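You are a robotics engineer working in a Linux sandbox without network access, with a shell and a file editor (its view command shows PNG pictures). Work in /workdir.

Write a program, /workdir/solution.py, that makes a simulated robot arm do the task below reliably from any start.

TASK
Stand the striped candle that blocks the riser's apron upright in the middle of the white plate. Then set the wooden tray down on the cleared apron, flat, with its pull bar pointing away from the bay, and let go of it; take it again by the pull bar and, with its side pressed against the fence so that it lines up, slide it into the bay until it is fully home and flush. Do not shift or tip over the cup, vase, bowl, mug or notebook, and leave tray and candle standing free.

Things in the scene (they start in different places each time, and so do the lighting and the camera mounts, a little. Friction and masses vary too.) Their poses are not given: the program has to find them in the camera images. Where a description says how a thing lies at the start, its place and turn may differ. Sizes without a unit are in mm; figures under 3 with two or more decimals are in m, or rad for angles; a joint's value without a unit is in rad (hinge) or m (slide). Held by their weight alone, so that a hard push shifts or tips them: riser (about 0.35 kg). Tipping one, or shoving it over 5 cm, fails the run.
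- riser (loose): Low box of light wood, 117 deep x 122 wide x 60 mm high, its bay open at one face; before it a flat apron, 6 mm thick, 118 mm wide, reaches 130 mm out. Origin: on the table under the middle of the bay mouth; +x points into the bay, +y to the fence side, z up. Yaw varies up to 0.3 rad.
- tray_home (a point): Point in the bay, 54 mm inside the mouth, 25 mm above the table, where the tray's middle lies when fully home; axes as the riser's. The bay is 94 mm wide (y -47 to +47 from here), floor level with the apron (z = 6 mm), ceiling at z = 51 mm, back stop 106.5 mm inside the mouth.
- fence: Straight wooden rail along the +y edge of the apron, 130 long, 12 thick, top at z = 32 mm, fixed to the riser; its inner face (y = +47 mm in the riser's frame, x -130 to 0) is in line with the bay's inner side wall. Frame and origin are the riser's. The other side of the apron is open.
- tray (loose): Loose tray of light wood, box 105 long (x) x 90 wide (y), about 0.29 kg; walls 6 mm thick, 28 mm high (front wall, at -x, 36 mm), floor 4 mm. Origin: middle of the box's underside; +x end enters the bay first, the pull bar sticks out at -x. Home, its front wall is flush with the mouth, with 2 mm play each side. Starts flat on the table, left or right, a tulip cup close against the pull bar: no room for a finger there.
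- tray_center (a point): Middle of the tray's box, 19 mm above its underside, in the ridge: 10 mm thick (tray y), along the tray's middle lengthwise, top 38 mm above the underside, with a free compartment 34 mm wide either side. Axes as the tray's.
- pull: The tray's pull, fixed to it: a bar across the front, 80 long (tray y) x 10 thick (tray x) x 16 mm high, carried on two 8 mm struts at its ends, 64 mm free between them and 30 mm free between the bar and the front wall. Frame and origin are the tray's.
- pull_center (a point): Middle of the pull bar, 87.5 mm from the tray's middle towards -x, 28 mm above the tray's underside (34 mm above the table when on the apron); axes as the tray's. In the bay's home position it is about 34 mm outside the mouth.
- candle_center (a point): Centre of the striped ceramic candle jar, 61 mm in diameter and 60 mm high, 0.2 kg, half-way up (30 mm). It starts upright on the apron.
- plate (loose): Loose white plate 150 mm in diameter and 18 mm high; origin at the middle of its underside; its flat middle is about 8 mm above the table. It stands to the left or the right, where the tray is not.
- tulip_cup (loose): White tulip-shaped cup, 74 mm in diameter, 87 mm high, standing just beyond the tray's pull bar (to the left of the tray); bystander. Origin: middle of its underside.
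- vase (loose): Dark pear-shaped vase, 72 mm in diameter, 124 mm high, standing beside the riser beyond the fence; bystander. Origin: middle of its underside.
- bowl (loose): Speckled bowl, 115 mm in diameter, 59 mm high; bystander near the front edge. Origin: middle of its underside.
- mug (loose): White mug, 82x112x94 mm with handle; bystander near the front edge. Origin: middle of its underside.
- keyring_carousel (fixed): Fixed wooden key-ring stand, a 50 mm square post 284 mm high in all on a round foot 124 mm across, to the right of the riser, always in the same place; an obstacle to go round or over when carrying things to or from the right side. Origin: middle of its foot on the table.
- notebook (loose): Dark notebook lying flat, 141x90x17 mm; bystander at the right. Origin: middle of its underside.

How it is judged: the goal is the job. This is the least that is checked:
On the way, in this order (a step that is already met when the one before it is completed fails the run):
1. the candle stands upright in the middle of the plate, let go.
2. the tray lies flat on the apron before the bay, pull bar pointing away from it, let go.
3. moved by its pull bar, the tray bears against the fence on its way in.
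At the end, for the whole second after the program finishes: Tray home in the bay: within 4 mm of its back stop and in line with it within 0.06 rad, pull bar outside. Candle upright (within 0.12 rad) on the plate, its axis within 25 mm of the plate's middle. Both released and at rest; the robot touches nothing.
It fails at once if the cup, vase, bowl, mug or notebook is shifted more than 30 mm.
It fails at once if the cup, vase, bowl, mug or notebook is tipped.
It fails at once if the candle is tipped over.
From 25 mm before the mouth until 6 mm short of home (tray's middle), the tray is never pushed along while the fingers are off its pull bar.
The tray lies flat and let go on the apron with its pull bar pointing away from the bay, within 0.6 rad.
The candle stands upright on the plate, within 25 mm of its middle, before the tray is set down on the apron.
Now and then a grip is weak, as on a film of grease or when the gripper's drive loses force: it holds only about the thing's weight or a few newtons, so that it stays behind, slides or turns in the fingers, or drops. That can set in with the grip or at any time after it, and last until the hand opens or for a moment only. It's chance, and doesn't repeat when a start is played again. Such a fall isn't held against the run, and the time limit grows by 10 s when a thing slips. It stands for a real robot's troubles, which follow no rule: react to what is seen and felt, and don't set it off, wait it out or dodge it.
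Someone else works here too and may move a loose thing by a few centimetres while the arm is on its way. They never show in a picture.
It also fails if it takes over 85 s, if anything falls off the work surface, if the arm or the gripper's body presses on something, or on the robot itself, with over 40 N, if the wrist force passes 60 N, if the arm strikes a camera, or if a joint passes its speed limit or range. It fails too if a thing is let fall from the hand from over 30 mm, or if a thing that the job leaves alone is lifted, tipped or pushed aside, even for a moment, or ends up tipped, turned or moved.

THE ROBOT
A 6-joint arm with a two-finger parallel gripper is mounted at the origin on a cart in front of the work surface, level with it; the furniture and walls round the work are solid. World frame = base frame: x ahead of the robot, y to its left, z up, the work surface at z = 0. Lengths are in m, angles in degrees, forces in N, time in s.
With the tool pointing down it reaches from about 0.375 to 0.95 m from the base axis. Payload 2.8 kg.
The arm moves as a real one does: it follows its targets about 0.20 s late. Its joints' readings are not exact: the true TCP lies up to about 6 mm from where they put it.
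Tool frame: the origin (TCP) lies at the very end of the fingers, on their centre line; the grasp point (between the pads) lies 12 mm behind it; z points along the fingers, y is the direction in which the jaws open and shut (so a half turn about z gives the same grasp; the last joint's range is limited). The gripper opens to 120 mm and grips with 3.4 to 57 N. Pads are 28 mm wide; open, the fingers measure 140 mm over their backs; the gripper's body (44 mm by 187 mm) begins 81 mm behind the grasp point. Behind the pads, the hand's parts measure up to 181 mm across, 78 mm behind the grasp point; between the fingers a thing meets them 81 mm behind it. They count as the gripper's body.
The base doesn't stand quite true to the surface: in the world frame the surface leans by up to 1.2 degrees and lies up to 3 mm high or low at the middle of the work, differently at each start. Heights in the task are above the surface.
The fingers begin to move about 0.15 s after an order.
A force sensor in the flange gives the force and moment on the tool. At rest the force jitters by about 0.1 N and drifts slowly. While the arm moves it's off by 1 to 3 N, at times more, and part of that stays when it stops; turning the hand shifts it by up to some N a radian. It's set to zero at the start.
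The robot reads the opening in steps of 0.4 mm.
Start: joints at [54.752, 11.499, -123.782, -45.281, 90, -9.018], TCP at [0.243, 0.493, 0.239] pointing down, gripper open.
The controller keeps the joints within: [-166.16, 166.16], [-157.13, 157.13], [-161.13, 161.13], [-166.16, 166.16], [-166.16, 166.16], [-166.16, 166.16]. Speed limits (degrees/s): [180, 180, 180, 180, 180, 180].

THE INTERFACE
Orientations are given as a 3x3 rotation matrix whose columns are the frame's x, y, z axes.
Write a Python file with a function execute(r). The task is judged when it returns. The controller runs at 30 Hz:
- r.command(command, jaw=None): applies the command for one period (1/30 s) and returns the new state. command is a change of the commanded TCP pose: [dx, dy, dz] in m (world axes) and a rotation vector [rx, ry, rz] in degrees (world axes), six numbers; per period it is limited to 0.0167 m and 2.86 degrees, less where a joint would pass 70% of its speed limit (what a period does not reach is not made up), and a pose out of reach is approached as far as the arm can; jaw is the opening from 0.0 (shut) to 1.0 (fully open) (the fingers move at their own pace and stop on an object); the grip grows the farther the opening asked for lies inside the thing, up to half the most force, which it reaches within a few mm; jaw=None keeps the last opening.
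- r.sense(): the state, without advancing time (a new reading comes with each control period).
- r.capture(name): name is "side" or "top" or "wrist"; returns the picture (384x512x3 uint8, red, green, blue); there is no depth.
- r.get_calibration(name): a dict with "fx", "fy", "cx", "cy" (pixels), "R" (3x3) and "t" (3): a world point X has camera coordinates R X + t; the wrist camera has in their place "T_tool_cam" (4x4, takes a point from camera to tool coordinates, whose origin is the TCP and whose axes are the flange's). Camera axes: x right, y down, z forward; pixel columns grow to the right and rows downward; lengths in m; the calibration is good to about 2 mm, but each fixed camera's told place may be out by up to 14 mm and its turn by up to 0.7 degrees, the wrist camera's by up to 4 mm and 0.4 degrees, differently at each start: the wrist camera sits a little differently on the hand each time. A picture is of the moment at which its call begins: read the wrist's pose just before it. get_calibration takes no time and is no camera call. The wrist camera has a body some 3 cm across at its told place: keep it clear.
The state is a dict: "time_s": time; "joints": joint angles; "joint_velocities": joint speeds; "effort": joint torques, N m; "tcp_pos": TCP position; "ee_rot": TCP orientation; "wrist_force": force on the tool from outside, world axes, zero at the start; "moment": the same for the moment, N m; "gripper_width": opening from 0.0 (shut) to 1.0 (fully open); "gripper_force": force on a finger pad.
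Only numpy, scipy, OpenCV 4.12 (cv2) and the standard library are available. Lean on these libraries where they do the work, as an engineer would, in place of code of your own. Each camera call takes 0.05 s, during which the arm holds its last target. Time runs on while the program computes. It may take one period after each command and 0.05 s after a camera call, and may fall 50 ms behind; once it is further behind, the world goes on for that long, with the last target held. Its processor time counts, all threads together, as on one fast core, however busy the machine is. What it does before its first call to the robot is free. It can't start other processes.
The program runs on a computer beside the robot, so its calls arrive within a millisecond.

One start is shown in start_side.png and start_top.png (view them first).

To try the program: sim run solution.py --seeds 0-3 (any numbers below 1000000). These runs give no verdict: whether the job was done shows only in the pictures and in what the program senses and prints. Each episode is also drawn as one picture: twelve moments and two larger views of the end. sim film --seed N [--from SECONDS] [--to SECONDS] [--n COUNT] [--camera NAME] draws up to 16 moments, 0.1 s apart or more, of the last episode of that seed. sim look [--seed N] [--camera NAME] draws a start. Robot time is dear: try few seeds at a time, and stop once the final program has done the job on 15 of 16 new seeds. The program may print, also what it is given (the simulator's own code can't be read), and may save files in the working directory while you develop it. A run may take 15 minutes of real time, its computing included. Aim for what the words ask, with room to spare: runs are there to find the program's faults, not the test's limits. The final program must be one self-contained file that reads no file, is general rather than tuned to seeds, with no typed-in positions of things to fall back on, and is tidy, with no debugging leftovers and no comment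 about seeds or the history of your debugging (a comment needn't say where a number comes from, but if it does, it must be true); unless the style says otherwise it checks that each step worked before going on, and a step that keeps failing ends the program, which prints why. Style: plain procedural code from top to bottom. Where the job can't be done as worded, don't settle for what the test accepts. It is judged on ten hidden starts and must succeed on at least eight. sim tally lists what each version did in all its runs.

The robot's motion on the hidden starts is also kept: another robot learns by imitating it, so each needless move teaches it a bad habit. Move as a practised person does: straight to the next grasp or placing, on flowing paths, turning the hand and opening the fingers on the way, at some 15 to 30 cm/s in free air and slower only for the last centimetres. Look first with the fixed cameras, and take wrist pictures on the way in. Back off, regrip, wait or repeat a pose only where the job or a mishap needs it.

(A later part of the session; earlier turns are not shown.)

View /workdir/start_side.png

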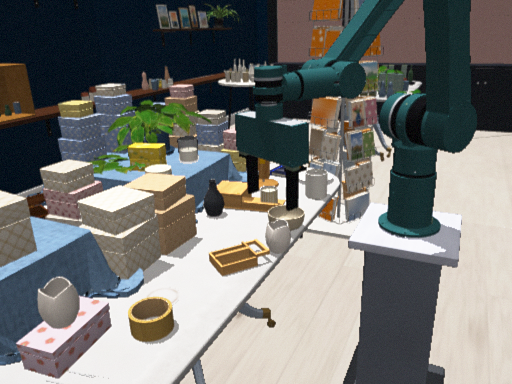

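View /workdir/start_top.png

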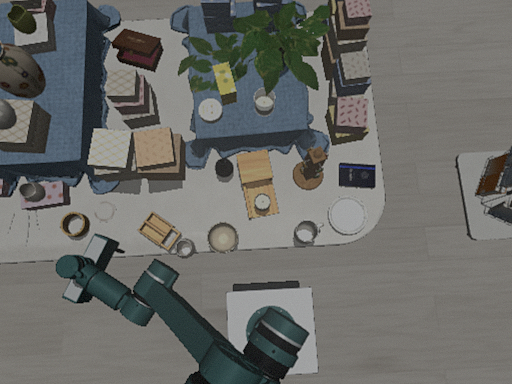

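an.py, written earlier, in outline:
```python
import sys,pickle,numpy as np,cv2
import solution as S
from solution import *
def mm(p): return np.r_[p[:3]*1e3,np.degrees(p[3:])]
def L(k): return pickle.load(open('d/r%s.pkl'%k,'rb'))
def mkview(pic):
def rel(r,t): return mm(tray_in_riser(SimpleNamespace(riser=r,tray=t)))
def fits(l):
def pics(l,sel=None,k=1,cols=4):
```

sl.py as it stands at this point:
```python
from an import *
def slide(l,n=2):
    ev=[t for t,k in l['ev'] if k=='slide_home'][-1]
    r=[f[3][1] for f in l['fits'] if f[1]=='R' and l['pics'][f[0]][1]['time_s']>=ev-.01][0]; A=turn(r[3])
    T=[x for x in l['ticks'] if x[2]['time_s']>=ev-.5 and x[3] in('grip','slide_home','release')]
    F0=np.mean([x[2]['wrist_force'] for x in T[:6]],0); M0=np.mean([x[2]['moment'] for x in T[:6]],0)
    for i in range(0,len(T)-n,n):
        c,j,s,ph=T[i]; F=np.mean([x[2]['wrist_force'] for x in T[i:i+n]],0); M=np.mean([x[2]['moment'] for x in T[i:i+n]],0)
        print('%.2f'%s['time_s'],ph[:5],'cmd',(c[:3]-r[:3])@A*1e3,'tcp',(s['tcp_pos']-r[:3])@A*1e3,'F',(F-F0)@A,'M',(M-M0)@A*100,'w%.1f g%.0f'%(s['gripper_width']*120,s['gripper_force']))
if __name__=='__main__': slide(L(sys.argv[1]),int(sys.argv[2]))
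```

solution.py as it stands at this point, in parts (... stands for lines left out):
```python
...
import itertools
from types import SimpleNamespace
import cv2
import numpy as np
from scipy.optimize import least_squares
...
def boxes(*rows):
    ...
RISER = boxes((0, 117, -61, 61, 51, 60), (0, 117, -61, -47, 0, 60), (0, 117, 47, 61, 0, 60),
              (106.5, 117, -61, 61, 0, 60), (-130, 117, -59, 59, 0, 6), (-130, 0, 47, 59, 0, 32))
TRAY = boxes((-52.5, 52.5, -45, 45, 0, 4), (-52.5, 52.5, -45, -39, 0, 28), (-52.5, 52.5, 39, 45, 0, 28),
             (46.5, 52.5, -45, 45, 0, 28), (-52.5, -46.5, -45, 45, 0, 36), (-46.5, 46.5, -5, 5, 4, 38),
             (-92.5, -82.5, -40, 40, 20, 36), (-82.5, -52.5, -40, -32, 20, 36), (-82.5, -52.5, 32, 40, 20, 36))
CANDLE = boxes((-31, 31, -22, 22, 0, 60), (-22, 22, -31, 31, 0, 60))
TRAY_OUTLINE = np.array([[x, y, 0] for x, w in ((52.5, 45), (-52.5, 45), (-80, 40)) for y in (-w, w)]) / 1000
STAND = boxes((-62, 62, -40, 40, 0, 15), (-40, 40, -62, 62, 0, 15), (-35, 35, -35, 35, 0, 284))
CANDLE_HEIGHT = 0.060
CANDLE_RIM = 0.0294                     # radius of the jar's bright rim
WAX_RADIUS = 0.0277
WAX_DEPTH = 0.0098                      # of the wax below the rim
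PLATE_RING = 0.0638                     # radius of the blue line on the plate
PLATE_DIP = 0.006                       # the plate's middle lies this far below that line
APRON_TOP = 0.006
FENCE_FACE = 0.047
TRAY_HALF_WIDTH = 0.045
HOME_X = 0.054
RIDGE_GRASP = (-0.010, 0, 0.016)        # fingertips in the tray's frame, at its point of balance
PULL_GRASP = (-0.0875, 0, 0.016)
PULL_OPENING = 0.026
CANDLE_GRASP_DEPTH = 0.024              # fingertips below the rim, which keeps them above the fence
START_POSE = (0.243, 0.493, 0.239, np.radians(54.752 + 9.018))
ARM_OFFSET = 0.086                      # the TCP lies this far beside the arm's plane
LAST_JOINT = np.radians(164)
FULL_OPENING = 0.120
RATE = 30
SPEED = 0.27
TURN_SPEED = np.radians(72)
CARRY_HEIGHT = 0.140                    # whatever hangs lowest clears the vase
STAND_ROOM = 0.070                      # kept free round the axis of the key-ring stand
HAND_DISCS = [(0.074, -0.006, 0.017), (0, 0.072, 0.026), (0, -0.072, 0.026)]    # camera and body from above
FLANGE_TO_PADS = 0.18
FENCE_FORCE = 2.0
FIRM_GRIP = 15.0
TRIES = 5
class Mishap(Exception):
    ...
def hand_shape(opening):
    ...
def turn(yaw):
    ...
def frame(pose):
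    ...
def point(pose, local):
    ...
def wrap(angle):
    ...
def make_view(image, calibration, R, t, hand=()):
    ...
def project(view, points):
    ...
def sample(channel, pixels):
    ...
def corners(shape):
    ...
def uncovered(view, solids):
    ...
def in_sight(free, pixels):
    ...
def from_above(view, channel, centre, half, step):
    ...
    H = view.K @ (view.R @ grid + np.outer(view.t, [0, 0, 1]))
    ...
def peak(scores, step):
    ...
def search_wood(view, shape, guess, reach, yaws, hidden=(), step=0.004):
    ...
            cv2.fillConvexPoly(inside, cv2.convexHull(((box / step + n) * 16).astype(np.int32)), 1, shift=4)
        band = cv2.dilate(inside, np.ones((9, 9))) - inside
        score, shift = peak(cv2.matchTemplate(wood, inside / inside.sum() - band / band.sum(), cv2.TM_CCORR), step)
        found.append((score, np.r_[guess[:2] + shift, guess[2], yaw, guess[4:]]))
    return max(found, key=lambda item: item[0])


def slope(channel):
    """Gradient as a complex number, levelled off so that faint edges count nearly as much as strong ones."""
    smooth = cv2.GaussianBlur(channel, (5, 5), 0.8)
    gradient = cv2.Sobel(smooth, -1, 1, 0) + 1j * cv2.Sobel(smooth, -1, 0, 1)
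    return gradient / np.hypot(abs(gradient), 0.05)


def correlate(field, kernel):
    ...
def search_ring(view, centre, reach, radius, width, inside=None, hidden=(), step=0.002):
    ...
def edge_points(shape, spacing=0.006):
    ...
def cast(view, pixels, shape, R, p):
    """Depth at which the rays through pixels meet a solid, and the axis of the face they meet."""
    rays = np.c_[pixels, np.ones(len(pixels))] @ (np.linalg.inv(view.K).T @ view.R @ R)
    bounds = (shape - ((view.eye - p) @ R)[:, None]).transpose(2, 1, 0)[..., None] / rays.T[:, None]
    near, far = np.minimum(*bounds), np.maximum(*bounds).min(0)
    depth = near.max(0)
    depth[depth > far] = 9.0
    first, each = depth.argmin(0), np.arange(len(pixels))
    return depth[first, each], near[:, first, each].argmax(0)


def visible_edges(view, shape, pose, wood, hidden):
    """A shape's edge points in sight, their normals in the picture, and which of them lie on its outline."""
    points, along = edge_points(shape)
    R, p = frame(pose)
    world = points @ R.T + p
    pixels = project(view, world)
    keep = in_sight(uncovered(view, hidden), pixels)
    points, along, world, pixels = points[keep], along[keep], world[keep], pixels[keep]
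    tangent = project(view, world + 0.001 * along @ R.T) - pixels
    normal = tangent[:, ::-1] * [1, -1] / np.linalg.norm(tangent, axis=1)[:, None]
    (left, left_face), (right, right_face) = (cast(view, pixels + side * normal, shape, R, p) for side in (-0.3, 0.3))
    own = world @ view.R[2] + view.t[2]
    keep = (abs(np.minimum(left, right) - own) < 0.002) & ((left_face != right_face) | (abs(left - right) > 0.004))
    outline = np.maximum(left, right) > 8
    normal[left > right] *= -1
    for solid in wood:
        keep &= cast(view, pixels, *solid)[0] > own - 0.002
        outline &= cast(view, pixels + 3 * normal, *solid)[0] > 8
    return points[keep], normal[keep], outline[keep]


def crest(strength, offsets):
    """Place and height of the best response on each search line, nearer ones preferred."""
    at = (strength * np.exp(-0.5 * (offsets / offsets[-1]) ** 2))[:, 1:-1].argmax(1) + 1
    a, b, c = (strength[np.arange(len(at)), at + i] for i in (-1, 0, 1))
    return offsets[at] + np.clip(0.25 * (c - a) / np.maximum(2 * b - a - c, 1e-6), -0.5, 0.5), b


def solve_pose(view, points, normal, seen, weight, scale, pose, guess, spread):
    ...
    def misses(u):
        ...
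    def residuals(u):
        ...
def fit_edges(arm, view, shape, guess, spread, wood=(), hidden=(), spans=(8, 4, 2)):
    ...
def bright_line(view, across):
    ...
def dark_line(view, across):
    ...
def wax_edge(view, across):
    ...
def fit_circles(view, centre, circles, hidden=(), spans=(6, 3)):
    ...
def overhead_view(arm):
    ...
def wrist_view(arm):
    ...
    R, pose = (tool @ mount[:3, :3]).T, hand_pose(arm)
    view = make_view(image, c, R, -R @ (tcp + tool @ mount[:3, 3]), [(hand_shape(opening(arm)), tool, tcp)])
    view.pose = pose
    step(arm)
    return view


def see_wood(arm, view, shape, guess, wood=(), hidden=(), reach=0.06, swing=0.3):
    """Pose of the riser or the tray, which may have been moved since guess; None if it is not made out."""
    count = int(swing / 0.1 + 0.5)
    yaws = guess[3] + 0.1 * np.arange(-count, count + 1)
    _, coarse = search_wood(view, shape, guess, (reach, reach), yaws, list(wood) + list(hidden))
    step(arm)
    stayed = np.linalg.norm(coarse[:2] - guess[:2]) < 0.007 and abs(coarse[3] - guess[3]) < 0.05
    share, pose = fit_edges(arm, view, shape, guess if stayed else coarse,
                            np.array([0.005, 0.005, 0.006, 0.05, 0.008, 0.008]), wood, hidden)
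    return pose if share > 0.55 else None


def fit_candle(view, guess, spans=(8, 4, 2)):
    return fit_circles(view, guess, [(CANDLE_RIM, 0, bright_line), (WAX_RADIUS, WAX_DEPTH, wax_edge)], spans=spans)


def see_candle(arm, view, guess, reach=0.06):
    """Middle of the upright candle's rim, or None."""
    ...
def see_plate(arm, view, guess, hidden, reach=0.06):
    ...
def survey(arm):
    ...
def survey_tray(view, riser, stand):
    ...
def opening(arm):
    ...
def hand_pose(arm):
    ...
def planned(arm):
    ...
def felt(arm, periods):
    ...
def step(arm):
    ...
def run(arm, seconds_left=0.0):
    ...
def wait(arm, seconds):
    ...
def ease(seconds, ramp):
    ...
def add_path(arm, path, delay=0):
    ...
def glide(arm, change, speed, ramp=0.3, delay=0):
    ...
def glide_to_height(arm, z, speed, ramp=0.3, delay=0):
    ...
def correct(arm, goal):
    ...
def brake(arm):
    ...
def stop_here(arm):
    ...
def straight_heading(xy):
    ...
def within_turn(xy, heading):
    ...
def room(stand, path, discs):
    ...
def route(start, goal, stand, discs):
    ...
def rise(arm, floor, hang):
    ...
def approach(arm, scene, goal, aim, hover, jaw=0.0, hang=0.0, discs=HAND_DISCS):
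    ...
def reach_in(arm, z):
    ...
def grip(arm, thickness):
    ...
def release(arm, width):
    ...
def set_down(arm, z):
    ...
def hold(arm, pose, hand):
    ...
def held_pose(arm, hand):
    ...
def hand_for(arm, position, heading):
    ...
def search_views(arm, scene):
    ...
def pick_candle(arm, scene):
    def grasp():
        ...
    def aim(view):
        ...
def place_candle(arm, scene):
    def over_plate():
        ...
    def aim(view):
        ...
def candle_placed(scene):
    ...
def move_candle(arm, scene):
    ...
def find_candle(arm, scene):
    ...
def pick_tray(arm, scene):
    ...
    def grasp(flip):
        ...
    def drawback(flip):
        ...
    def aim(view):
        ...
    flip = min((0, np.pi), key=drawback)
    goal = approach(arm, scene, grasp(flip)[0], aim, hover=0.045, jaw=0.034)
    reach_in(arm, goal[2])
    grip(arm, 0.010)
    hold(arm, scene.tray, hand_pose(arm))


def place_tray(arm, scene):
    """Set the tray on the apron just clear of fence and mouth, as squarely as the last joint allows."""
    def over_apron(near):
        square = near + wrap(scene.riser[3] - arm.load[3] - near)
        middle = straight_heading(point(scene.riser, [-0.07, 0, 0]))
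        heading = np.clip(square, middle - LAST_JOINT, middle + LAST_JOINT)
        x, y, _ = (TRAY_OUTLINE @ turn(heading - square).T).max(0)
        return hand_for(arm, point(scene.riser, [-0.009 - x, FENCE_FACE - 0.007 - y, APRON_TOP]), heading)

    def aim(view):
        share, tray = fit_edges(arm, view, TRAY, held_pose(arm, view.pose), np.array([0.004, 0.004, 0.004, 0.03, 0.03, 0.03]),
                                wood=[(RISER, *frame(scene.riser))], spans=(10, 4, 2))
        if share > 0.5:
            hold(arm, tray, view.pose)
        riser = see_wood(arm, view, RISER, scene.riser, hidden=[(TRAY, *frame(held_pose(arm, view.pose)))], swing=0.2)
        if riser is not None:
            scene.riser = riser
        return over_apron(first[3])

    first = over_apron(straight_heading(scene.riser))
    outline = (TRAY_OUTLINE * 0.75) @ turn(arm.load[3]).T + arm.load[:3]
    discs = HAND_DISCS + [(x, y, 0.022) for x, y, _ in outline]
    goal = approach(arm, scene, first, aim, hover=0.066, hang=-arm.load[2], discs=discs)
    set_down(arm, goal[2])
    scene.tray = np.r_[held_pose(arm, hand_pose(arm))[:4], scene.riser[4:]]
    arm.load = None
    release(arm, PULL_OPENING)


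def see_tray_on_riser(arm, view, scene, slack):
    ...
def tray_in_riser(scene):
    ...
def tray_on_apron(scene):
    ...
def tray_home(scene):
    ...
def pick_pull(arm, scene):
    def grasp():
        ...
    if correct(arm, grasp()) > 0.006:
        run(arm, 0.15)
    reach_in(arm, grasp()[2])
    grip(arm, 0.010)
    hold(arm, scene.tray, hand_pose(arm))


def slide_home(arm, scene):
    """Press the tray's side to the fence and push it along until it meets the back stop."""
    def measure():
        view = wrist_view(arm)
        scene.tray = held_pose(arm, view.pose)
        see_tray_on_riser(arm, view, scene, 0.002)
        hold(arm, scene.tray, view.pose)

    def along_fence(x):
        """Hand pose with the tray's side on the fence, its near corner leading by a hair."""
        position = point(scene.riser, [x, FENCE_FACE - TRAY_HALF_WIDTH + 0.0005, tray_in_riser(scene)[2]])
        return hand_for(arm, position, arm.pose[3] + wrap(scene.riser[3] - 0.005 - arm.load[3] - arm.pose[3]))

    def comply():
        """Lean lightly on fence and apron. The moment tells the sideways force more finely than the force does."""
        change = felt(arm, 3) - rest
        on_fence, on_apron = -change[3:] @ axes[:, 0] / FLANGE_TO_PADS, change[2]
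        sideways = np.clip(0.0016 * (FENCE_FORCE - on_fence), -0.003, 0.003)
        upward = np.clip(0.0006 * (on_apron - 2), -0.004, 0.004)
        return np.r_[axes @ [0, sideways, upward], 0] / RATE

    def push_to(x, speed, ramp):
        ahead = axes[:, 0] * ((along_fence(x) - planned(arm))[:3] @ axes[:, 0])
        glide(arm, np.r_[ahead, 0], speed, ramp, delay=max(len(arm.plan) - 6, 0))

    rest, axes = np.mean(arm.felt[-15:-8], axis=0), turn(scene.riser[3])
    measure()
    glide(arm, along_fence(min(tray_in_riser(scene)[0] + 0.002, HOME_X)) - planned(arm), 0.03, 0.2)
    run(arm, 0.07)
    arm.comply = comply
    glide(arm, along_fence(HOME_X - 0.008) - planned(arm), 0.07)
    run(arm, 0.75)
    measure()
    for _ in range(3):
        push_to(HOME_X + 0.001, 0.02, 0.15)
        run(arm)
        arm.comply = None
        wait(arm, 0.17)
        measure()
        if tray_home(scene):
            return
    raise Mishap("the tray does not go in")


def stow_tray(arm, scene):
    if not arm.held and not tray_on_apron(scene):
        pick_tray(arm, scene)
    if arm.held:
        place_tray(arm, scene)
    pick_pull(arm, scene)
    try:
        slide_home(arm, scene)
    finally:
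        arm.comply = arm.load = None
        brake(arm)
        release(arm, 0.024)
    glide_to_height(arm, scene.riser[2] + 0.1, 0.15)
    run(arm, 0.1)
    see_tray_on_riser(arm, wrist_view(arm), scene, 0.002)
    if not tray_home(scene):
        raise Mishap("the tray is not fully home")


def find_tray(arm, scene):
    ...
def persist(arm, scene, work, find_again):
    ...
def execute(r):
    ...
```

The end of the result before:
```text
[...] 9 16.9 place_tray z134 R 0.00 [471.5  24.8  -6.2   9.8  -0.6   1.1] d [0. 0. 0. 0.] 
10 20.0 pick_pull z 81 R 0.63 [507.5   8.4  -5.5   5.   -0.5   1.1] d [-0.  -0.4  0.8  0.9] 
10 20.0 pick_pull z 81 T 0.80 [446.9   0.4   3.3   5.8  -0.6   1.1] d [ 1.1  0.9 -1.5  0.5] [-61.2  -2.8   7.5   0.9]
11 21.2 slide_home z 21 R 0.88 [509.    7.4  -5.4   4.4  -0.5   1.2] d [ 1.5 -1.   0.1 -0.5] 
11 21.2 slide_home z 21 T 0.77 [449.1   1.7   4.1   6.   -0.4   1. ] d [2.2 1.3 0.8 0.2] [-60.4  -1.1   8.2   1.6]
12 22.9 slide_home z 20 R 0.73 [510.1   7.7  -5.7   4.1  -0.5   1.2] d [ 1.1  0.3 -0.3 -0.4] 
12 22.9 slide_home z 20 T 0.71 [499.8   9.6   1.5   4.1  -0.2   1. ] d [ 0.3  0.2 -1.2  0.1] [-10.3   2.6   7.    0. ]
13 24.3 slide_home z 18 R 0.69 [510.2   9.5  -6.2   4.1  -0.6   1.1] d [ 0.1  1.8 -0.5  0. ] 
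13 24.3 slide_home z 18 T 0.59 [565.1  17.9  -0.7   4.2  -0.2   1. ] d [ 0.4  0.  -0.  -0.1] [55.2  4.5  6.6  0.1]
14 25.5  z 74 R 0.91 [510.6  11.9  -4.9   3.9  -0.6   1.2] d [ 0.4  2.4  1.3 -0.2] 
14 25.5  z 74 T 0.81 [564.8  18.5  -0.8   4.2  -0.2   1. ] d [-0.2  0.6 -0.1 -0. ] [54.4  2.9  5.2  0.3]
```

```bash
cd /workdir; python3 -c "
from an import *
import os
O=[]
for k,sel in((4,(8,9,10,11)),(6,(8,9,10,11)),(6,(6,12,13,14)),(7,(3,8,9,10))):
  pics(L(k),sel); O.append(cv2.imread('a.png'))
cv2.imwrite('a.png',np.vstack(O)); ticks(L(4),19.8,22,3)"
```

View /workdir/a.png

```text
19.82 pick_pull [380.7  64.5  81.1  49.7] [13.8  3.  -1.7] F [-0.2 -0.8  0.4] w26.2 g0
19.93 pick_pull [374.5  63.1  81.1  56.8] [14.4  3.  -0.9] F [-0.8 -0.2 -0.7] w26.2 g0
20.02 pick_pull [368.4  61.7  81.1  64. ] [15.3  2.9  0.4] F [-0.5  0.5  0.3] w26.2 g0
20.12 pick_pull [362.2  60.2  81.1  71.1] [16.4  2.9  1.9] F [-0.2  1.4  1.3] w26.2 g0
20.23 pick_pull [356.1  58.8  81.1  78.2] [16.5  2.8  1.9] F [0.9 1.6 1. ] w26.2 g0
20.32 pick_pull [349.9  57.4  81.1  85.3] [16.5  2.8  1.9] F [1.3 0.9 0.5] w26.2 g0
20.43 pick_pull [343.8  55.9  81.1  92.5] [16.7  2.8  1.8] F [ 2.5  2.  -0.8] w26.2 g0
20.57 pick_pull [337.8  54.5  81.1  99.4] [14.3  2.2  1.3] F [0.7 0.8 0.1] w26.2 g0
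20.68 pick_pull [333.7  53.6  78.8 104.2] [16.3  2.6  3.6] F [1.1 1.8 1.1] w26.2 g0
20.77 reach_in [332.5  53.3  71.6 105.5] [16.9  2.5 10.2] F [1.8 2.8 0.8] w26.2 g0
20.88 reach_in [332.9  52.5  60.9 105.4] [16.2  3.  17.4] F [0.9 1.1 0.6] w26.2 g0
20.98 reach_in [333.4  51.7  49.1 105.2] [14.6  3.5 21.5] F [2.3 2.4 1.5] w26.2 g0
21.07 reach_in [333.4  51.7  39.2 105.2] [11.7  3.  20.6] F [0.7 1.6 1.2] w26.2 g0
21.18 reach_in [333.4  51.7  29.8 105.2] [11.4  2.6 19.3] F [2.4 2.3 0.1] w26.2 g0
21.27 reach_in [333.4  51.7  23.6 105.2] [11.3  2.1 15.6] F [-0.3  2.8  3.7] w26.2 g2
21.38 reach_in [333.4  51.7  22.4 105.2] [10.7  2.1  7.8] F [-0.4  1.2  2.9] w26.2 g2
21.48 grip [333.4  51.7  22.4 105.2] [10.5  2.1  2.6] F [-0.6  2.2  3. ] w26.2 g1
21.57 grip [333.4  51.7  22.4 105.2] [10.1  1.8  0.5] F [-1.2  1.2  2.7] w19.8 g1
21.68 grip [333.4  51.7  22.4 105.2] [11.3  1.8  0.1] F [0.7 1.3 3. ] w3.7 g4
21.77 grip [333.4  51.7  22.4 105.2] [10.7  2.  -0.5] F [0.8 2.4 2.2] w0.4 g1
21.88 grip [333.4  51.7  22.4 105.2] [10.6  2.  -0.7] F [0.8 2.4 2.4] w0.4 g1
21.98 grip [333.4  51.7  22.4 105.2] [10.4  2.  -0.9] F [-0.   2.1  1.7] w0.4 g1
```

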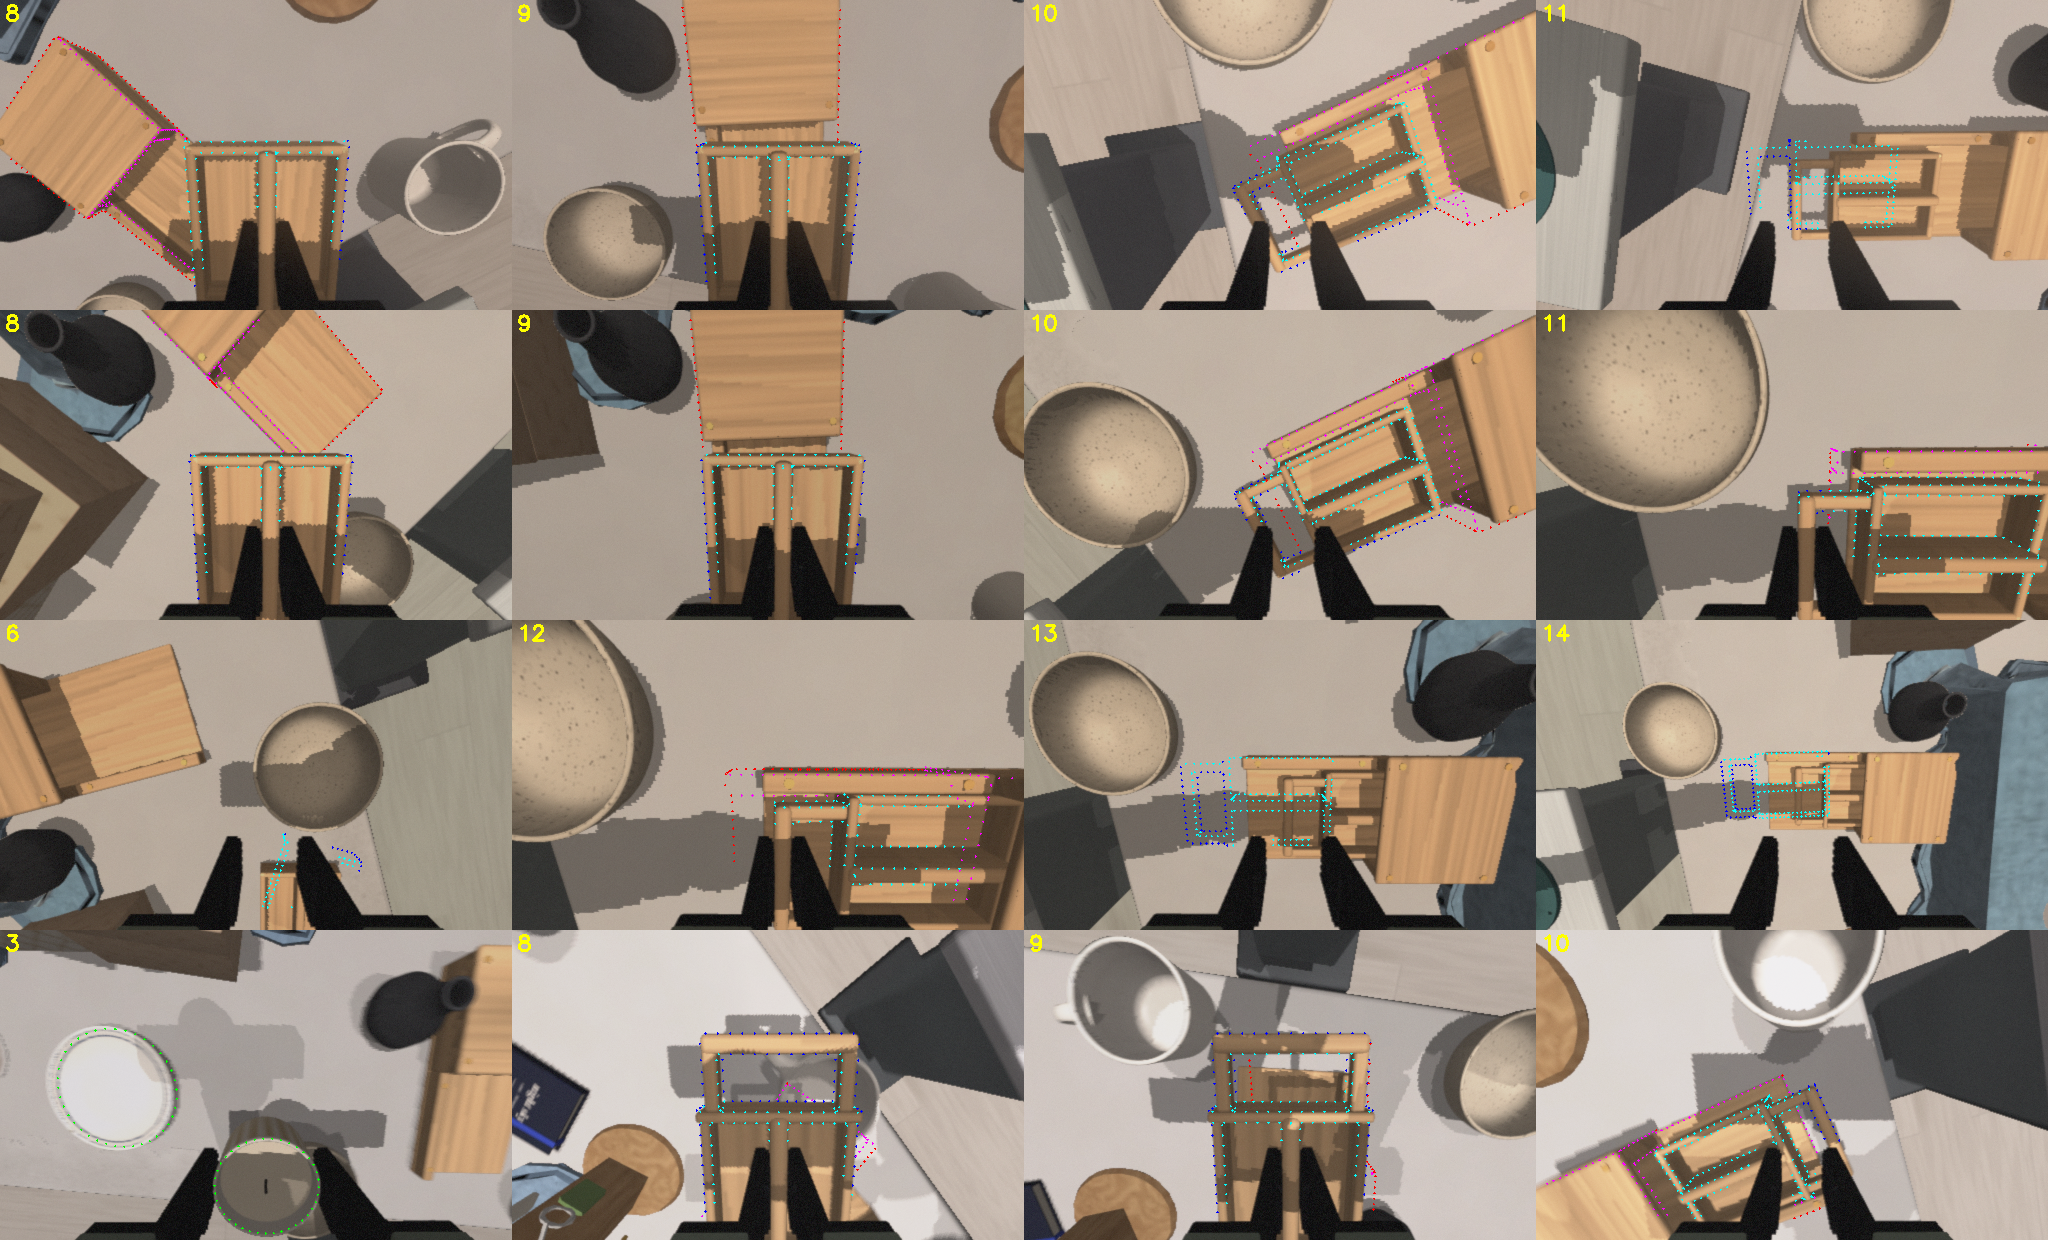

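```bash
cd /workdir; python3 -c "
from an import *
ticks(L(5),4.3,5.0,2);ticks(L(5),7.6,8.3,2);ticks(L(5),10.9,11.6,2)"; python3 sl.py 5 4; python3 sl.py 7 4
```

```text
4.33 grip [480.1 -12.4  44.  -11.2] [0.1 0.4 0.2] F [0.1 1.9 0.4] w72.5 g0
4.39 grip [480.1 -12.4  44.  -11.2] [0.3 0.3 0.1] F [-0.4  1.9  1.8] w60.2 g29
4.46 place_can [480.1 -12.4  44.1 -11.2] [0.3 0.3 0. ] F [-1.3  2.3  2.2] w60.2 g28
4.53 place_can [480.1 -12.4  45.7 -11.2] [ 0.4  0.2 -1.6] F [-1.3  2.1  2.6] w60.2 g29
4.59 place_can [480.1 -12.4  51.1 -11.2] [ 0.4  0.2 -7.1] F [-1.   2.   1.4] w60.5 g12
4.66 place_can [480.1 -12.4  61.  -11.2] [  0.4   0.3 -16.9] F [-0.1  2.  -0.4] w60.5 g9
4.72 place_can [480.1 -12.4  73.7 -11.2] [ -0.2   0.3 -27.6] F [-1.   1.  -1.8] w60.5 g9
4.79 place_can [480.1 -12.4  86.9 -11.2] [  1.3   0.1 -33.4] F [-0.3  1.6 -1.1] w60.2 g9
4.86 place_can [480.1 -12.4 100.1 -11.2] [  3.2  -0.5 -36.1] F [-2.2  0.5  3.3] w56.8 g8
4.92 place_can [480.1 -12.4 113.3 -11.2] [  4.5  -0.5 -37. ] F [0.4 2.  0.5] w19.8 g0
4.99  [480.1 -12.4 123.6 -11.2] [  4.4  -0.5 -35. ] F [-0.7  1.7  0.1] w4.9 g0
7.61 grip [481.5 -12.6  44.3 -11.2] [-1.5  0.6 -0.1] F [0.1 1.5 1.3] w80.0 g0
7.67 grip [481.5 -12.6  44.3 -11.2] [-0.9  0.4 -0.2] F [-0.3  1.1  0.5] w63.9 g0
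7.74 grip [481.5 -12.6  44.3 -11.2] [-0.6  0.4 -0.2] F [-1.7  1.2  2. ] w60.2 g28
7.81 place_can [481.5 -12.6  44.8 -11.2] [-0.3  0.3 -0.7] F [-1.1  1.7  2. ] w60.2 g28
7.88 place_can [481.5 -12.6  48.1 -11.2] [-0.1  0.3 -4. ] F [-0.7  1.2  1.5] w60.2 g28
7.94 place_can [481.5 -12.6  55.8 -11.2] [ -0.1   0.2 -11.7] F [-0.5  0.8  1.4] w60.2 g12
8.01 place_can [481.5 -12.6  67.4 -11.2] [ -0.5   0.2 -22.8] F [ 0.2  1.  -0.7] w60.2 g11
8.07 place_can [481.5 -12.6  80.5 -11.2] [ -0.    0.2 -31.1] F [-1.2  1.7 -2.1] w60.2 g11
8.14 place_can [481.5 -12.6  93.7 -11.2] [  1.9  -0.1 -35. ] F [-0.9  1.  -1.1] w59.8 g11
8.21 place_can [481.5 -12.6 106.8 -11.2] [  3.9  -0.6 -36.5] F [ 0.3  3.6 -0.7] w37.4 g0
8.28  [481.5 -12.6 119.  -11.2] [  4.6  -0.8 -36.3] F [ 0.4  0.3 -0.1] w9.7 g0
10.93 grip [481.7 -12.5  44.6 -11.2] [-1.1  0.4 -0.1] F [-0.8  0.9  0.9] w72.5 g0
10.99 grip [481.7 -12.5  44.6 -11.2] [-0.6  0.3 -0.2] F [-1.3  1.2  2.1] w60.2 g29
11.06 place_can [481.7 -12.5  44.6 -11.2] [-0.4  0.2 -0.2] F [-1.4  1.7  1.9] w60.2 g29
11.12 place_can [481.7 -12.5  46.2 -11.2] [-0.2  0.1 -1.8] F [-1.6  1.4  2.1] w60.2 g29
11.19 place_can [481.7 -12.5  51.7 -11.2] [-0.1  0.1 -7.3] F [-1.7  1.3  1.5] w60.2 g28
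11.26 place_can [481.7 -12.5  61.5 -11.2] [ -0.1   0.1 -17. ] F [-0.4  0.8 -0.9] w60.2 g28
11.32 place_can [481.7 -12.5  74.1 -11.2] [ -1.2   0.2 -28. ] F [-1.6  1.1 -3.4] w60.2 g28
11.39 place_can [481.7 -12.5  87.3 -11.2] [  0.5   0.  -33.8] F [-1.2  2.7 -3.1] w60.2 g28
11.46 place_can [481.7 -12.5 100.4 -11.2] [  2.4  -0.5 -36.4] F [-0.9  1.2 -2.2] w60.2 g28
11.53 place_can [481.7 -12.5 113.5 -11.2] [  3.7  -0.7 -37.6] F [ 0.2  2.  -2.1] w60.2 g28
11.59 place_can [481.7 -12.5 126.7 -11.2] [  4.4  -0.8 -37.9] F [-0.1  1.4 -0.1] w60.2 g28
27.49 grip cmd [-151.1   -6.    21.4] tcp [-150.8   -5.5   27.9] F [-0. -0. -0.] M [-0.2  0.6 -0.3] w26.2 g0
27.62 grip cmd [-151.1   -6.    21.4] tcp [-150.6   -5.4   23.5] F [-1.1 -0.1  1.9] M [-0.7 23.1  0.6] w25.0 g0
27.76 grip cmd [-151.1   -6.    21.4] tcp [-150.4   -5.3   22.5] F [-2.  -0.1  6.6] M [-1.4 28.4 -0.9] w9.7 g29
27.94 slide cmd [-151.1   -6.    21.4] tcp [-150.2   -5.3   22.4] F [-2.2  0.   7.8] M [-2.8 30.3 -1.2] w9.7 g28
28.07 slide cmd [-151.    -5.4   21.4] tcp [-150.2   -5.3   22.4] F [-2.3 -0.2  8. ] M [-6.3 32.4 -1.3] w9.7 g28
28.21 slide cmd [-150.    -2.2   21.8] tcp [-149.9   -5.2   22.4] F [-1.1 -1.5  6. ] M [-19.1  13.5  -4.4] w9.7 g29
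28.34 slide cmd [-148.9    1.6   22.2] tcp [-148.8   -3.1   22.4] F [-0.6 -2.   7.1] M [-27.3   4.8  -6.3] w9.7 g29
28.48 slide cmd [-148.4    3.5   22.5] tcp [-147.9   -0.1   22.1] F [-0.5 -2.4  8.8] M [-31.6  -4.4  -8. ] w9.7 g29
28.61 slide cmd [-145.9    3.5   23. ] tcp [-147.3    2.4   22.1] F [-1.  -2.4  8.6] M [-35.   15.8  -7.9] w9.7 g29
28.74 slide cmd [-138.     3.5   23.6] tcp [-146.4    3.3   22.2] F [-2.9 -1.8  9.3] M [-26.   42.3  -6.3] w9.7 g29
28.88 slide cmd [-128.8    3.7   24.2] tcp [-141.1    3.6   22.4] F [-2.3 -1.4  6.4] M [-22.4  32.6 -13.8] w9.7 g29
29.01 slide cmd [-119.7    3.8   24.7] tcp [-133.2    4.1   22.5] F [-1.5 -1.2  3.2] M [-20.7  13.7 -16.1] w9.7 g29
29.14 slide cmd [-110.5    4.    24.9] tcp [-124.8    4.5   22.5] F [-0.8 -1.3  0. ] M [-16.2  -1.1 -12.3] w9.7 g29
29.27 slide cmd [-101.3    4.2   24.9] tcp [-115.5    5.    23.2] F [-0.1 -0.9 -1.2] M [-15.3   7.9 -11.2] w9.7 g29
29.41 slide cmd [-92.1   4.5  24.7] tcp [-106.3    5.4   23.5] F [-0.6 -1.  -1.8] M [-15.5  12.2  -9.8] w9.7 g29
29.54 slide cmd [-82.9   4.7  24.4] tcp [-97.    5.8  23.6] F [ 0.4 -0.7 -2.6] M [-11.3  13.8  -6.9] w9.7 g29
29.73 slide cmd [-73.7   5.   24.1] tcp [-85.6   6.1  23.7] F [-0.2 -0.1 -2.3] M [ 0.8 14.2  0.2] w9.7 g28
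29.86 slide cmd [-64.5   5.4  23.8] tcp [-77.6   5.8  23.5] F [-0.1 -0.1 -1.8] M [0.7 9.9 0.3] w9.7 g28
29.99 slide cmd [-55.3   5.8  23.6] tcp [-68.5   5.9  23.4] F [-0.1  0.2 -2. ] M [0.5 5.7 0.3] w9.7 g29
30.12 slide cmd [-46.7   6.2  23.3] tcp [-59.3   6.2  23.2] F [-0.6  0.3 -1.4] M [-2.3  1.4 -1.3] w9.7 g28
30.26 slide cmd [-41.7   6.6  23.1] tcp [-50.5   6.3  23. ] F [-0.4 -1.3 -1.3] M [-12.1  -1.4  -3.9] w9.7 g28
30.39 slide cmd [-38.9   6.9  22.8] tcp [-44.2   6.5  22.9] F [-0.8 -1.4 -0.5] M [-13.9  -1.3  -6.3] w9.7 g29
30.52 slide cmd [-36.3   7.2  22.6] tcp [-40.3   6.7  22.9] F [-0.9 -1.5 -0.6] M [-13.5   0.   -5.8] w9.7 g29
30.66 slide cmd [-33.7   7.5  22.4] tcp [-37.2   6.8  22.9] F [-0.8 -0.7 -0.5] M [-15.4   2.9  -7. ] w9.7 g29
30.79 slide cmd [-32.6   7.7  22.2] tcp [-34.3   6.9  23. ] F [-0.7 -0.5 -1.4] M [-15.8   4.5  -5.9] w9.7 g29
30.93 slide cmd [-32.6   7.7  22.2] tcp [-32.4   7.   23.1] F [-0.9 -0.5 -1.5] M [-11.8  13.3  -5.4] w9.7 g29
31.11 slide cmd [-32.6   7.7  22.2] tcp [-31.9   7.2  23.1] F [-1.  -0.  -1.4] M [-6.2 17.8 -2.7] w9.7 g29
31.24 relea cmd [-32.6   7.7  22.2] tcp [-31.8   7.3  22.8] F [-1.  -0.2  1.5] M [-2.5 19.9 -0.6] w9.7 g28
20.95 grip cmd [-149.6   -4.2   26.4] tcp [-148.7   -2.    32.9] F [-0.1  0.1  0. ] M [ 0.1 -0.3  0.4] w26.2 g0
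21.08 grip cmd [-149.6   -4.2   26.4] tcp [-148.7   -2.6   28.6] F [-0.3  0.5 -0.2] M [-2.7  5.9  1.7] w25.0 g0
21.22 grip cmd [-149.6   -4.2   26.4] tcp [-149.1   -3.2   27.2] F [-2.3  1.9  4.6] M [19.9 25.5  5.4] w9.7 g28
21.40 slide cmd [-149.6   -4.2   26.4] tcp [-149.    -3.5   26.9] F [-2.8  2.6  6.8] M [33.4 28.6  8. ] w9.7 g28
21.53 slide cmd [-149.4   -3.7   26.5] tcp [-149.1   -3.4   26.9] F [-3.   2.5  6.9] M [35.1 30.9  8.1] w9.7 g28
21.67 slide cmd [-148.4   -0.4   26.8] tcp [-149.1   -3.5   26.9] F [-2.6  1.8  6.5] M [25.7 26.2  8.6] w9.7 g28
21.80 slide cmd [-147.3    2.8   27.1] tcp [-148.1   -3.8   26.9] F [-2.7 -1.2  5.4] M [-18.5  31.2  -1. ] w9.7 g28
21.93 slide cmd [-146.5    3.5   27.3] tcp [-147.    -1.7   26.9] F [-2.2 -2.2  6.9] M [-28.   26.1  -5.7] w9.7 g28
22.07 slide cmd [-141.2    3.6   27.5] tcp [-146.5   -0.3   26.8] F [-3.6 -1.   9.3] M [-11.6  46.9  -2.9] w9.7 g28
22.20 slide cmd [-132.1    3.9   27.8] tcp [-143.4    0.7   26.5] F [-3.9  0.3  8.8] M [-0.6 54.2  0.7] w9.7 g28
22.33 slide cmd [-122.8    4.3   28.1] tcp [-136.3    1.1   26.5] F [-3.2 -0.3  4.7] M [-3.5 44.1  1.2] w9.7 g28
22.47 slide cmd [-113.5    4.7   28.2] tcp [-127.8    1.5   26.3] F [-2.1 -0.4  2. ] M [-5.2 37.3  1.3] w9.7 g28
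22.60 slide cmd [-104.2    5.    28. ] tcp [-119.     1.9   26.2] F [-2.   0.1  1.7] M [-6.2 34.   0.5] w9.7 g28
22.73 slide cmd [-95.    5.4  27.8] tcp [-110.     2.3   25.9] F [-2.  -0.8  1. ] M [-25.7  41.2  -3. ] w9.7 g28
22.87 slide cmd [-85.7   5.6  27.5] tcp [-100.5    3.5   25.9] F [-1.4 -0.7 -2.6] M [-24.8  30.6  -9.8] w9.7 g28
23.05 slide cmd [-76.4   5.7  27. ] tcp [-87.8   4.8  26.4] F [-1.  -0.6 -2.7] M [-23.6  31.4 -10.5] w9.7 g29
23.18 slide cmd [-67.1   5.9  26.4] tcp [-80.6   5.6  26.1] F [-1.2 -0.9 -2.7] M [-22.7  31.   -7.6] w10.1 g29
23.32 slide cmd [-57.9   6.   25.8] tcp [-71.3   5.9  25.8] F [-1.1 -1.  -2.9] M [-22.9  30.9  -7.4] w9.7 g29
23.45 slide cmd [-48.8   6.2  25.2] tcp [-62.1   6.2  25.3] F [-1.5 -1.4 -2.4] M [-22.   30.   -6.5] w9.7 g29
23.58 slide cmd [-42.8   6.4  24.7] tcp [-52.9   6.5  24.8] F [-0.6 -0.7 -2.5] M [-23.1  29.2  -6.3] w9.7 g29
23.72 slide cmd [-39.8   6.6  24.3] tcp [-45.8   6.6  24.4] F [-1.6 -0.9 -2.1] M [-29.7  30.   -3.6] w9.7 g29
23.85 slide cmd [-37.2   6.7  23.9] tcp [-41.5   6.6  24.1] F [-1.8 -1.1 -1. ] M [-36.6  36.   -4.2] w9.7 g28
23.98 slide cmd [-34.7   6.7  23.7] tcp [-38.3   6.7  23.9] F [-2.3 -1.4  0.4] M [-39.3  41.6  -4.6] w9.7 g28
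24.12 slide cmd [-33.    6.7  23.5] tcp [-35.5   6.8  23.8] F [-1.8 -1.   1.3] M [-42.2  44.9  -7.2] w9.7 g28
24.25 slide cmd [-32.9   6.7  23.4] tcp [-33.3   6.8  23.7] F [-2.1 -1.2  2.3] M [-42.8  47.9  -7.4] w9.7 g28
24.43 slide cmd [-32.9   6.7  23.4] tcp [-32.6   6.8  23.6] F [-3.  -1.8  3.2] M [-49.1  50.9  -6.5] w9.7 g28
24.57 relea cmd [-32.9   6.7  23.4] tcp [-32.5   6.8  23.6] F [-3.2 -1.7  3.6] M [-49.5  54.2  -7.1] w9.7 g28
```

```bash
cd /workdir; python3 - <<'E'
s=open('solution.py').read()
def rep(a,b,n=1):
    global s
    assert a in s,a
    s=s.replace(a,b)
def block(a,b,new):
    global s
    i=s.index(a); j=s.index(b,i); s=s[:i]+new+s[j:]
rep('def crest(','''def search_edges(view, shape, guess, reach, yaws, wood, hidden, step=0.003):
    """Match a wooden shape's level edges within reach of guess; this also works against other wood.

    Returns the best pose and by how much its score beats that of the poses close to guess."""
    points, along = edge_points(shape, 0.008)
    n, size = int(reach / step), int(np.linalg.norm(points[:, :2], axis=1).max() / step) + 2
    clear = SimpleNamespace(**{**vars(view), "hand": []})
    points, along, _, _ = (part for part in visible_edges(clear, shape, guess, wood, (), margin=-100))
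    points, along = (part[along[:, 2] == 0] for part in (points, along))
    free, windows = uncovered(view, hidden), {}
    levels = np.round(points[:, 2] / 0.012) * 0.012
    for level in np.unique(levels):
        shown, light, yellow, wooden = (from_above(view, channel, guess[:3] + [0, 0, level], [(n + size) * step] * 2, step)
                                        for channel in (free, view.light, view.yellow, view.wood))
        edges = (slope(light, 0.3) ** 2 + slope(yellow, 0.3) ** 2) * cv2.erode(shown, np.ones((3, 3))) * cv2.dilate(wooden, np.ones((3, 3)))
        windows[level] = np.lib.stride_tricks.sliding_window_view(edges, (2 * n + 1, 2 * n + 1))
    found, at_guess = [], -np.inf
    for yaw in yaws:
        column, row = (np.round(points @ turn(yaw).T / step).astype(int)[:, :2] + size).T
        across = (-(along[:, 0] + 1j * along[:, 1]) ** 2 * np.exp(2j * yaw)).conj().astype(np.complex64)
        scores = sum(np.tensordot(across[levels == level], window[row[levels == level], column[levels == level]], 1).real
                     for level, window in windows.items()) / len(points)
        score, shift = peak(scores, step)
        found.append((score, np.r_[guess[:2] + shift, guess[2], yaw, guess[4:]]))
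        if abs(yaw - guess[3]) < 0.01:
            at_guess = scores[n - 2:n + 3, n - 2:n + 3].max()
    score, pose = max(found, key=lambda item: item[0])
    return score - at_guess, pose


def crest(''')
rep("    points, along, _, _ = (part for part in visible_edges(clear, shape, guess, wood, (), margin=-100))","    points, along, _, _ = facing_edges(view, shape, guess, wood)")
rep("    points, along = edge_points(shape, 0.008)\n    n, size = int(reach / step), int(np.linalg.norm(points[:, :2], axis=1).max() / step) + 2\n    clear = SimpleNamespace(**{**vars(view), \"hand\": []})\n","    n, size = int(reach / step), int(np.linalg.norm(corners(shape)[..., :2], axis=-1).max() / step) + 2\n")
block('def visible_edges','def search_edges','''def facing_edges(view, shape, pose, wood):
    """A shape's edge points that face the camera: points, directions, normals in the picture, and which are outline."""
    points, along = edge_points(shape)
    R, p = frame(pose)
    world = points @ R.T + p
    pixels = project(view, world)
    tangent = project(view, world + 0.001 * along @ R.T) - pixels
    normal = tangent[:, ::-1] * [1, -1] / np.linalg.norm(tangent, axis=1)[:, None]
    (left, left_face), (right, right_face) = (cast(view, pixels + side * normal, shape, R, p) for side in (-0.3, 0.3))
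    own = world @ view.R[2] + view.t[2]
    keep = (abs(np.minimum(left, right) - own) < 0.002) & ((left_face != right_face) | (abs(left - right) > 0.004))
    outline = np.maximum(left, right) >= FAR
    normal[left > right] *= -1
    points, along, normal, outline, pixels, own = (a[keep] for a in (points, along, normal, outline, pixels, own))
    keep = np.ones(len(points), bool)
    for solid in wood:
        keep &= cast(view, pixels, *solid)[0] > own - 0.002
        outline &= cast(view, pixels + 3 * normal, *solid)[0] >= FAR
    return points[keep], along[keep], normal[keep], outline[keep]


def visible_edges(view, shape, pose, wood, hidden):
    points, _, normal, outline = facing_edges(view, shape, pose, wood)
    keep = in_sight(uncovered(view, hidden), project(view, point(pose, points)))
    return points[keep], normal[keep], outline[keep]


''')
rep("depth[depth > far] = 9.0","depth[depth > far] = FAR"); rep("TRIES = 5","FAR = 9.0                               # depth of a ray that meets nothing\nTRIES = 5")
rep("def slope(channel):","def slope(channel, faint=0.05):"); rep("np.hypot(abs(gradient), 0.05)","np.hypot(abs(gradient), faint)")
block('def see_wood','def fit_candle','''def see_wood(arm, view, shape, guess, wood=(), hidden=(), reach=0.06, swing=0.35):
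    """Pose of the riser or the tray, which may have been moved since guess; None if it is not made out."""
    count = round(swing / 0.07)
    gain, coarse = search_edges(view, shape, guess, reach, guess[3] + 0.07 * np.arange(-count, count + 1), wood, hidden)
    step(arm)
    share, pose = fit_edges(arm, view, shape, coarse if gain > 0.03 else guess,
                            np.array([0.005, 0.005, 0.006, 0.05, 0.008, 0.008]), wood, hidden)
    return pose if share > 0.6 else None


''')
open('solution.py','w').write(s)
E
cat > t6.py <<'E'
from an import *
import time
S.step=lambda a:None
rng=np.random.default_rng(0)
bad={(4,9,'R'):(4,2),(4,10,'R'):(4,2),(6,9,'R'):(6,2),(6,10,'R'):(6,2),(7,8,'R'):(7,2),(7,9,'R'):(7,2)}
for k in map(int,sys.argv[1:]):
  l=L(k); F={(f[0],f[1]):f for f in l['fits']}
  for (i,kind),f in F.items():
    ph=l['pics'][i][4]
    if kind not in 'RT' or ph=='slide_home' or (kind=='T' and ph=='place_tray'): continue
    p=f[3][1]; wood,hid=f[4],f[5]
    if (k,i,kind) in bad: p=F[(2,'R')][3][1]
    elif f[3][0]<.6: continue
    if kind=='T' and k in(4,6) and i>=10: wood=[(RISER,*frame(F[(2,'R')][3][1]))]
    v=mkview(l['pics'][i]); out=[]; sh=RISER if kind=='R' else TRAY
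    g0=search_edges(v,sh,p+[.003,-.003,.003,0.02,0,0],.06,p[3]+.02+.07*np.arange(-3,4),wood,hid)[0]
    for t in range(7):
        a=rng.uniform(0,6.28); d=.003 if t<2 else rng.uniform(.015,.045)
        g=p+np.r_[d*np.cos(a),d*np.sin(a),rng.uniform(-.005,.005),rng.uniform(-1,1)*(.02 if t<2 else .15),0,0]
        t0=time.process_time(); o=see_wood(None,v,sh,g,wood,hid); t0=time.process_time()-t0
        out.append('None' if o is None else '%4.0f'%(np.linalg.norm(o[:3]-p[:3])*1e3))
    print(k,i,ph[:10],kind,'gain0 %.3f'%g0,*out,'%.0f ms'%(t0*1e3))
E
python3 t6.py 3 4 5 6 7
```

```text
3 1 pick_candl R gain0 -0.001    1    1    1    1    1    1    1 192 ms
3 2 pick_candl R gain0 -0.001    2    2    2    2    2    2    2 164 ms
3 6 pick_tray T gain0 -0.001    0    0    0    0    0    0    0 176 ms
3 7 pick_tray T gain0 0.020    0    0    0    0    0    0    0 159 ms
3 8 place_tray R gain0 -0.001    1    1    1    1    1    2    8 302 ms
3 9 place_tray R gain0 0.118 None None None None   26   25 None 161 ms
3 10 pick_pull R gain0 -0.000    0    0    0    0    0    0    0 195 ms
3 10 pick_pull T gain0 -0.001    0    0    0    0    0    0    0 253 ms
3 14  R gain0 -0.001    0    0    0    0   10    0    0 301 ms
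3 14  T gain0 0.232 None None   33 None   38 None None 241 ms
4 1 pick_candl R gain0 -0.001    1    1    1    1    1    1    1 190 ms
4 2 pick_candl R gain0 -0.001    0    0    0    0    0 None    0 176 ms
4 6 pick_tray T gain0 -0.001    0    1    0    0    0    0    0 162 ms
4 7 pick_tray T gain0 0.004    0    0    0    0    0    0    0 145 ms
4 8 place_tray R gain0 -0.000    0    1    0    0    0    1    1 206 ms
4 9 place_tray R gain0 0.057 None None None   30   29 None    1 174 ms
4 10 pick_pull R gain0 -0.000    1    4 None None    4 None    2 239 ms
4 10 pick_pull T gain0 -0.001    0    0    0    0    0    0    0 144 ms
5 2 pick_candl R gain0 -0.001    0 None None None None    0 None 160 ms
5 4 pick_candl R gain0 -0.001    0    0 None    0    0    0    0 177 ms
5 5 pick_candl R gain0 0.053    0    0 None None    0    0    0 176 ms
5 7 pick_candl R gain0 0.037    0    0    0    0    0    0    0 173 ms
5 8 pick_candl R gain0 0.102    0    0    0    0    0    0    0 161 ms
5 12 pick_tray T gain0 -0.001    0    0    0    0    0    0    0 193 ms
5 13 pick_tray T gain0 -0.000    0    0    0    0    0    0    0 159 ms
5 14 place_tray R gain0 -0.001    1    0    1    0    1    0    1 207 ms
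5 15 place_tray R gain0 0.145 None None   16 None None None None 190 ms
5 16 pick_pull R gain0 -0.001    0    0    0    0    0    0    0 223 ms
5 16 pick_pull T gain0 -0.001    0    0    0    0    0   10    0 191 ms
5 20  R gain0 -0.001    2    0    8    0    0    0    0 207 ms
5 20  T gain0 0.120 None None   38 None None None None 176 ms
6 1 pick_candl R gain0 -0.000    0    0    0    0    0    1    0 205 ms
6 2 pick_candl R gain0 -0.001    0    0    0 None    0    0    0 143 ms
6 7 pick_tray T gain0 -0.001    0    0    0    0    0    0    0 142 ms
6 8 place_tray R gain0 -0.001    0    0    0    0    0    0   18 161 ms
6 9 place_tray R gain0 0.090   24    0   24   23   24   24   24 142 ms
6 10 pick_pull R gain0 -0.001 None None None None None None    4 205 ms
6 10 pick_pull T gain0 -0.000    0    0    1    1    1    1    0 161 ms
7 1 pick_candl R gain0 -0.001    0    9    8    8    8    8    8 205 ms
7 2 pick_candl R gain0 -0.001    0    0    0    0 None    0    0 130 ms
7 6 pick_tray T gain0 -0.001    0    0    0    0    0    0    1 192 ms
7 7 pick_tray T gain0 0.029    0    0    0    0    0    0    0 158 ms
7 8 place_tray R gain0 0.029 None None None None None None None 82 ms
7 9 place_tray R gain0 -0.001 None    4    5 None    6    5    5 161 ms
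7 10 pick_pull R gain0 0.022   27   21   27   27   26 None None 193 ms
7 10 pick_pull T gain0 -0.001    0    0    0 None    0    0    0 175 ms
7 14  R gain0 -0.001    0    0    0    0    0    0    0 204 ms
7 14  T gain0 0.211 None   41 None None None None   44 161 ms
```

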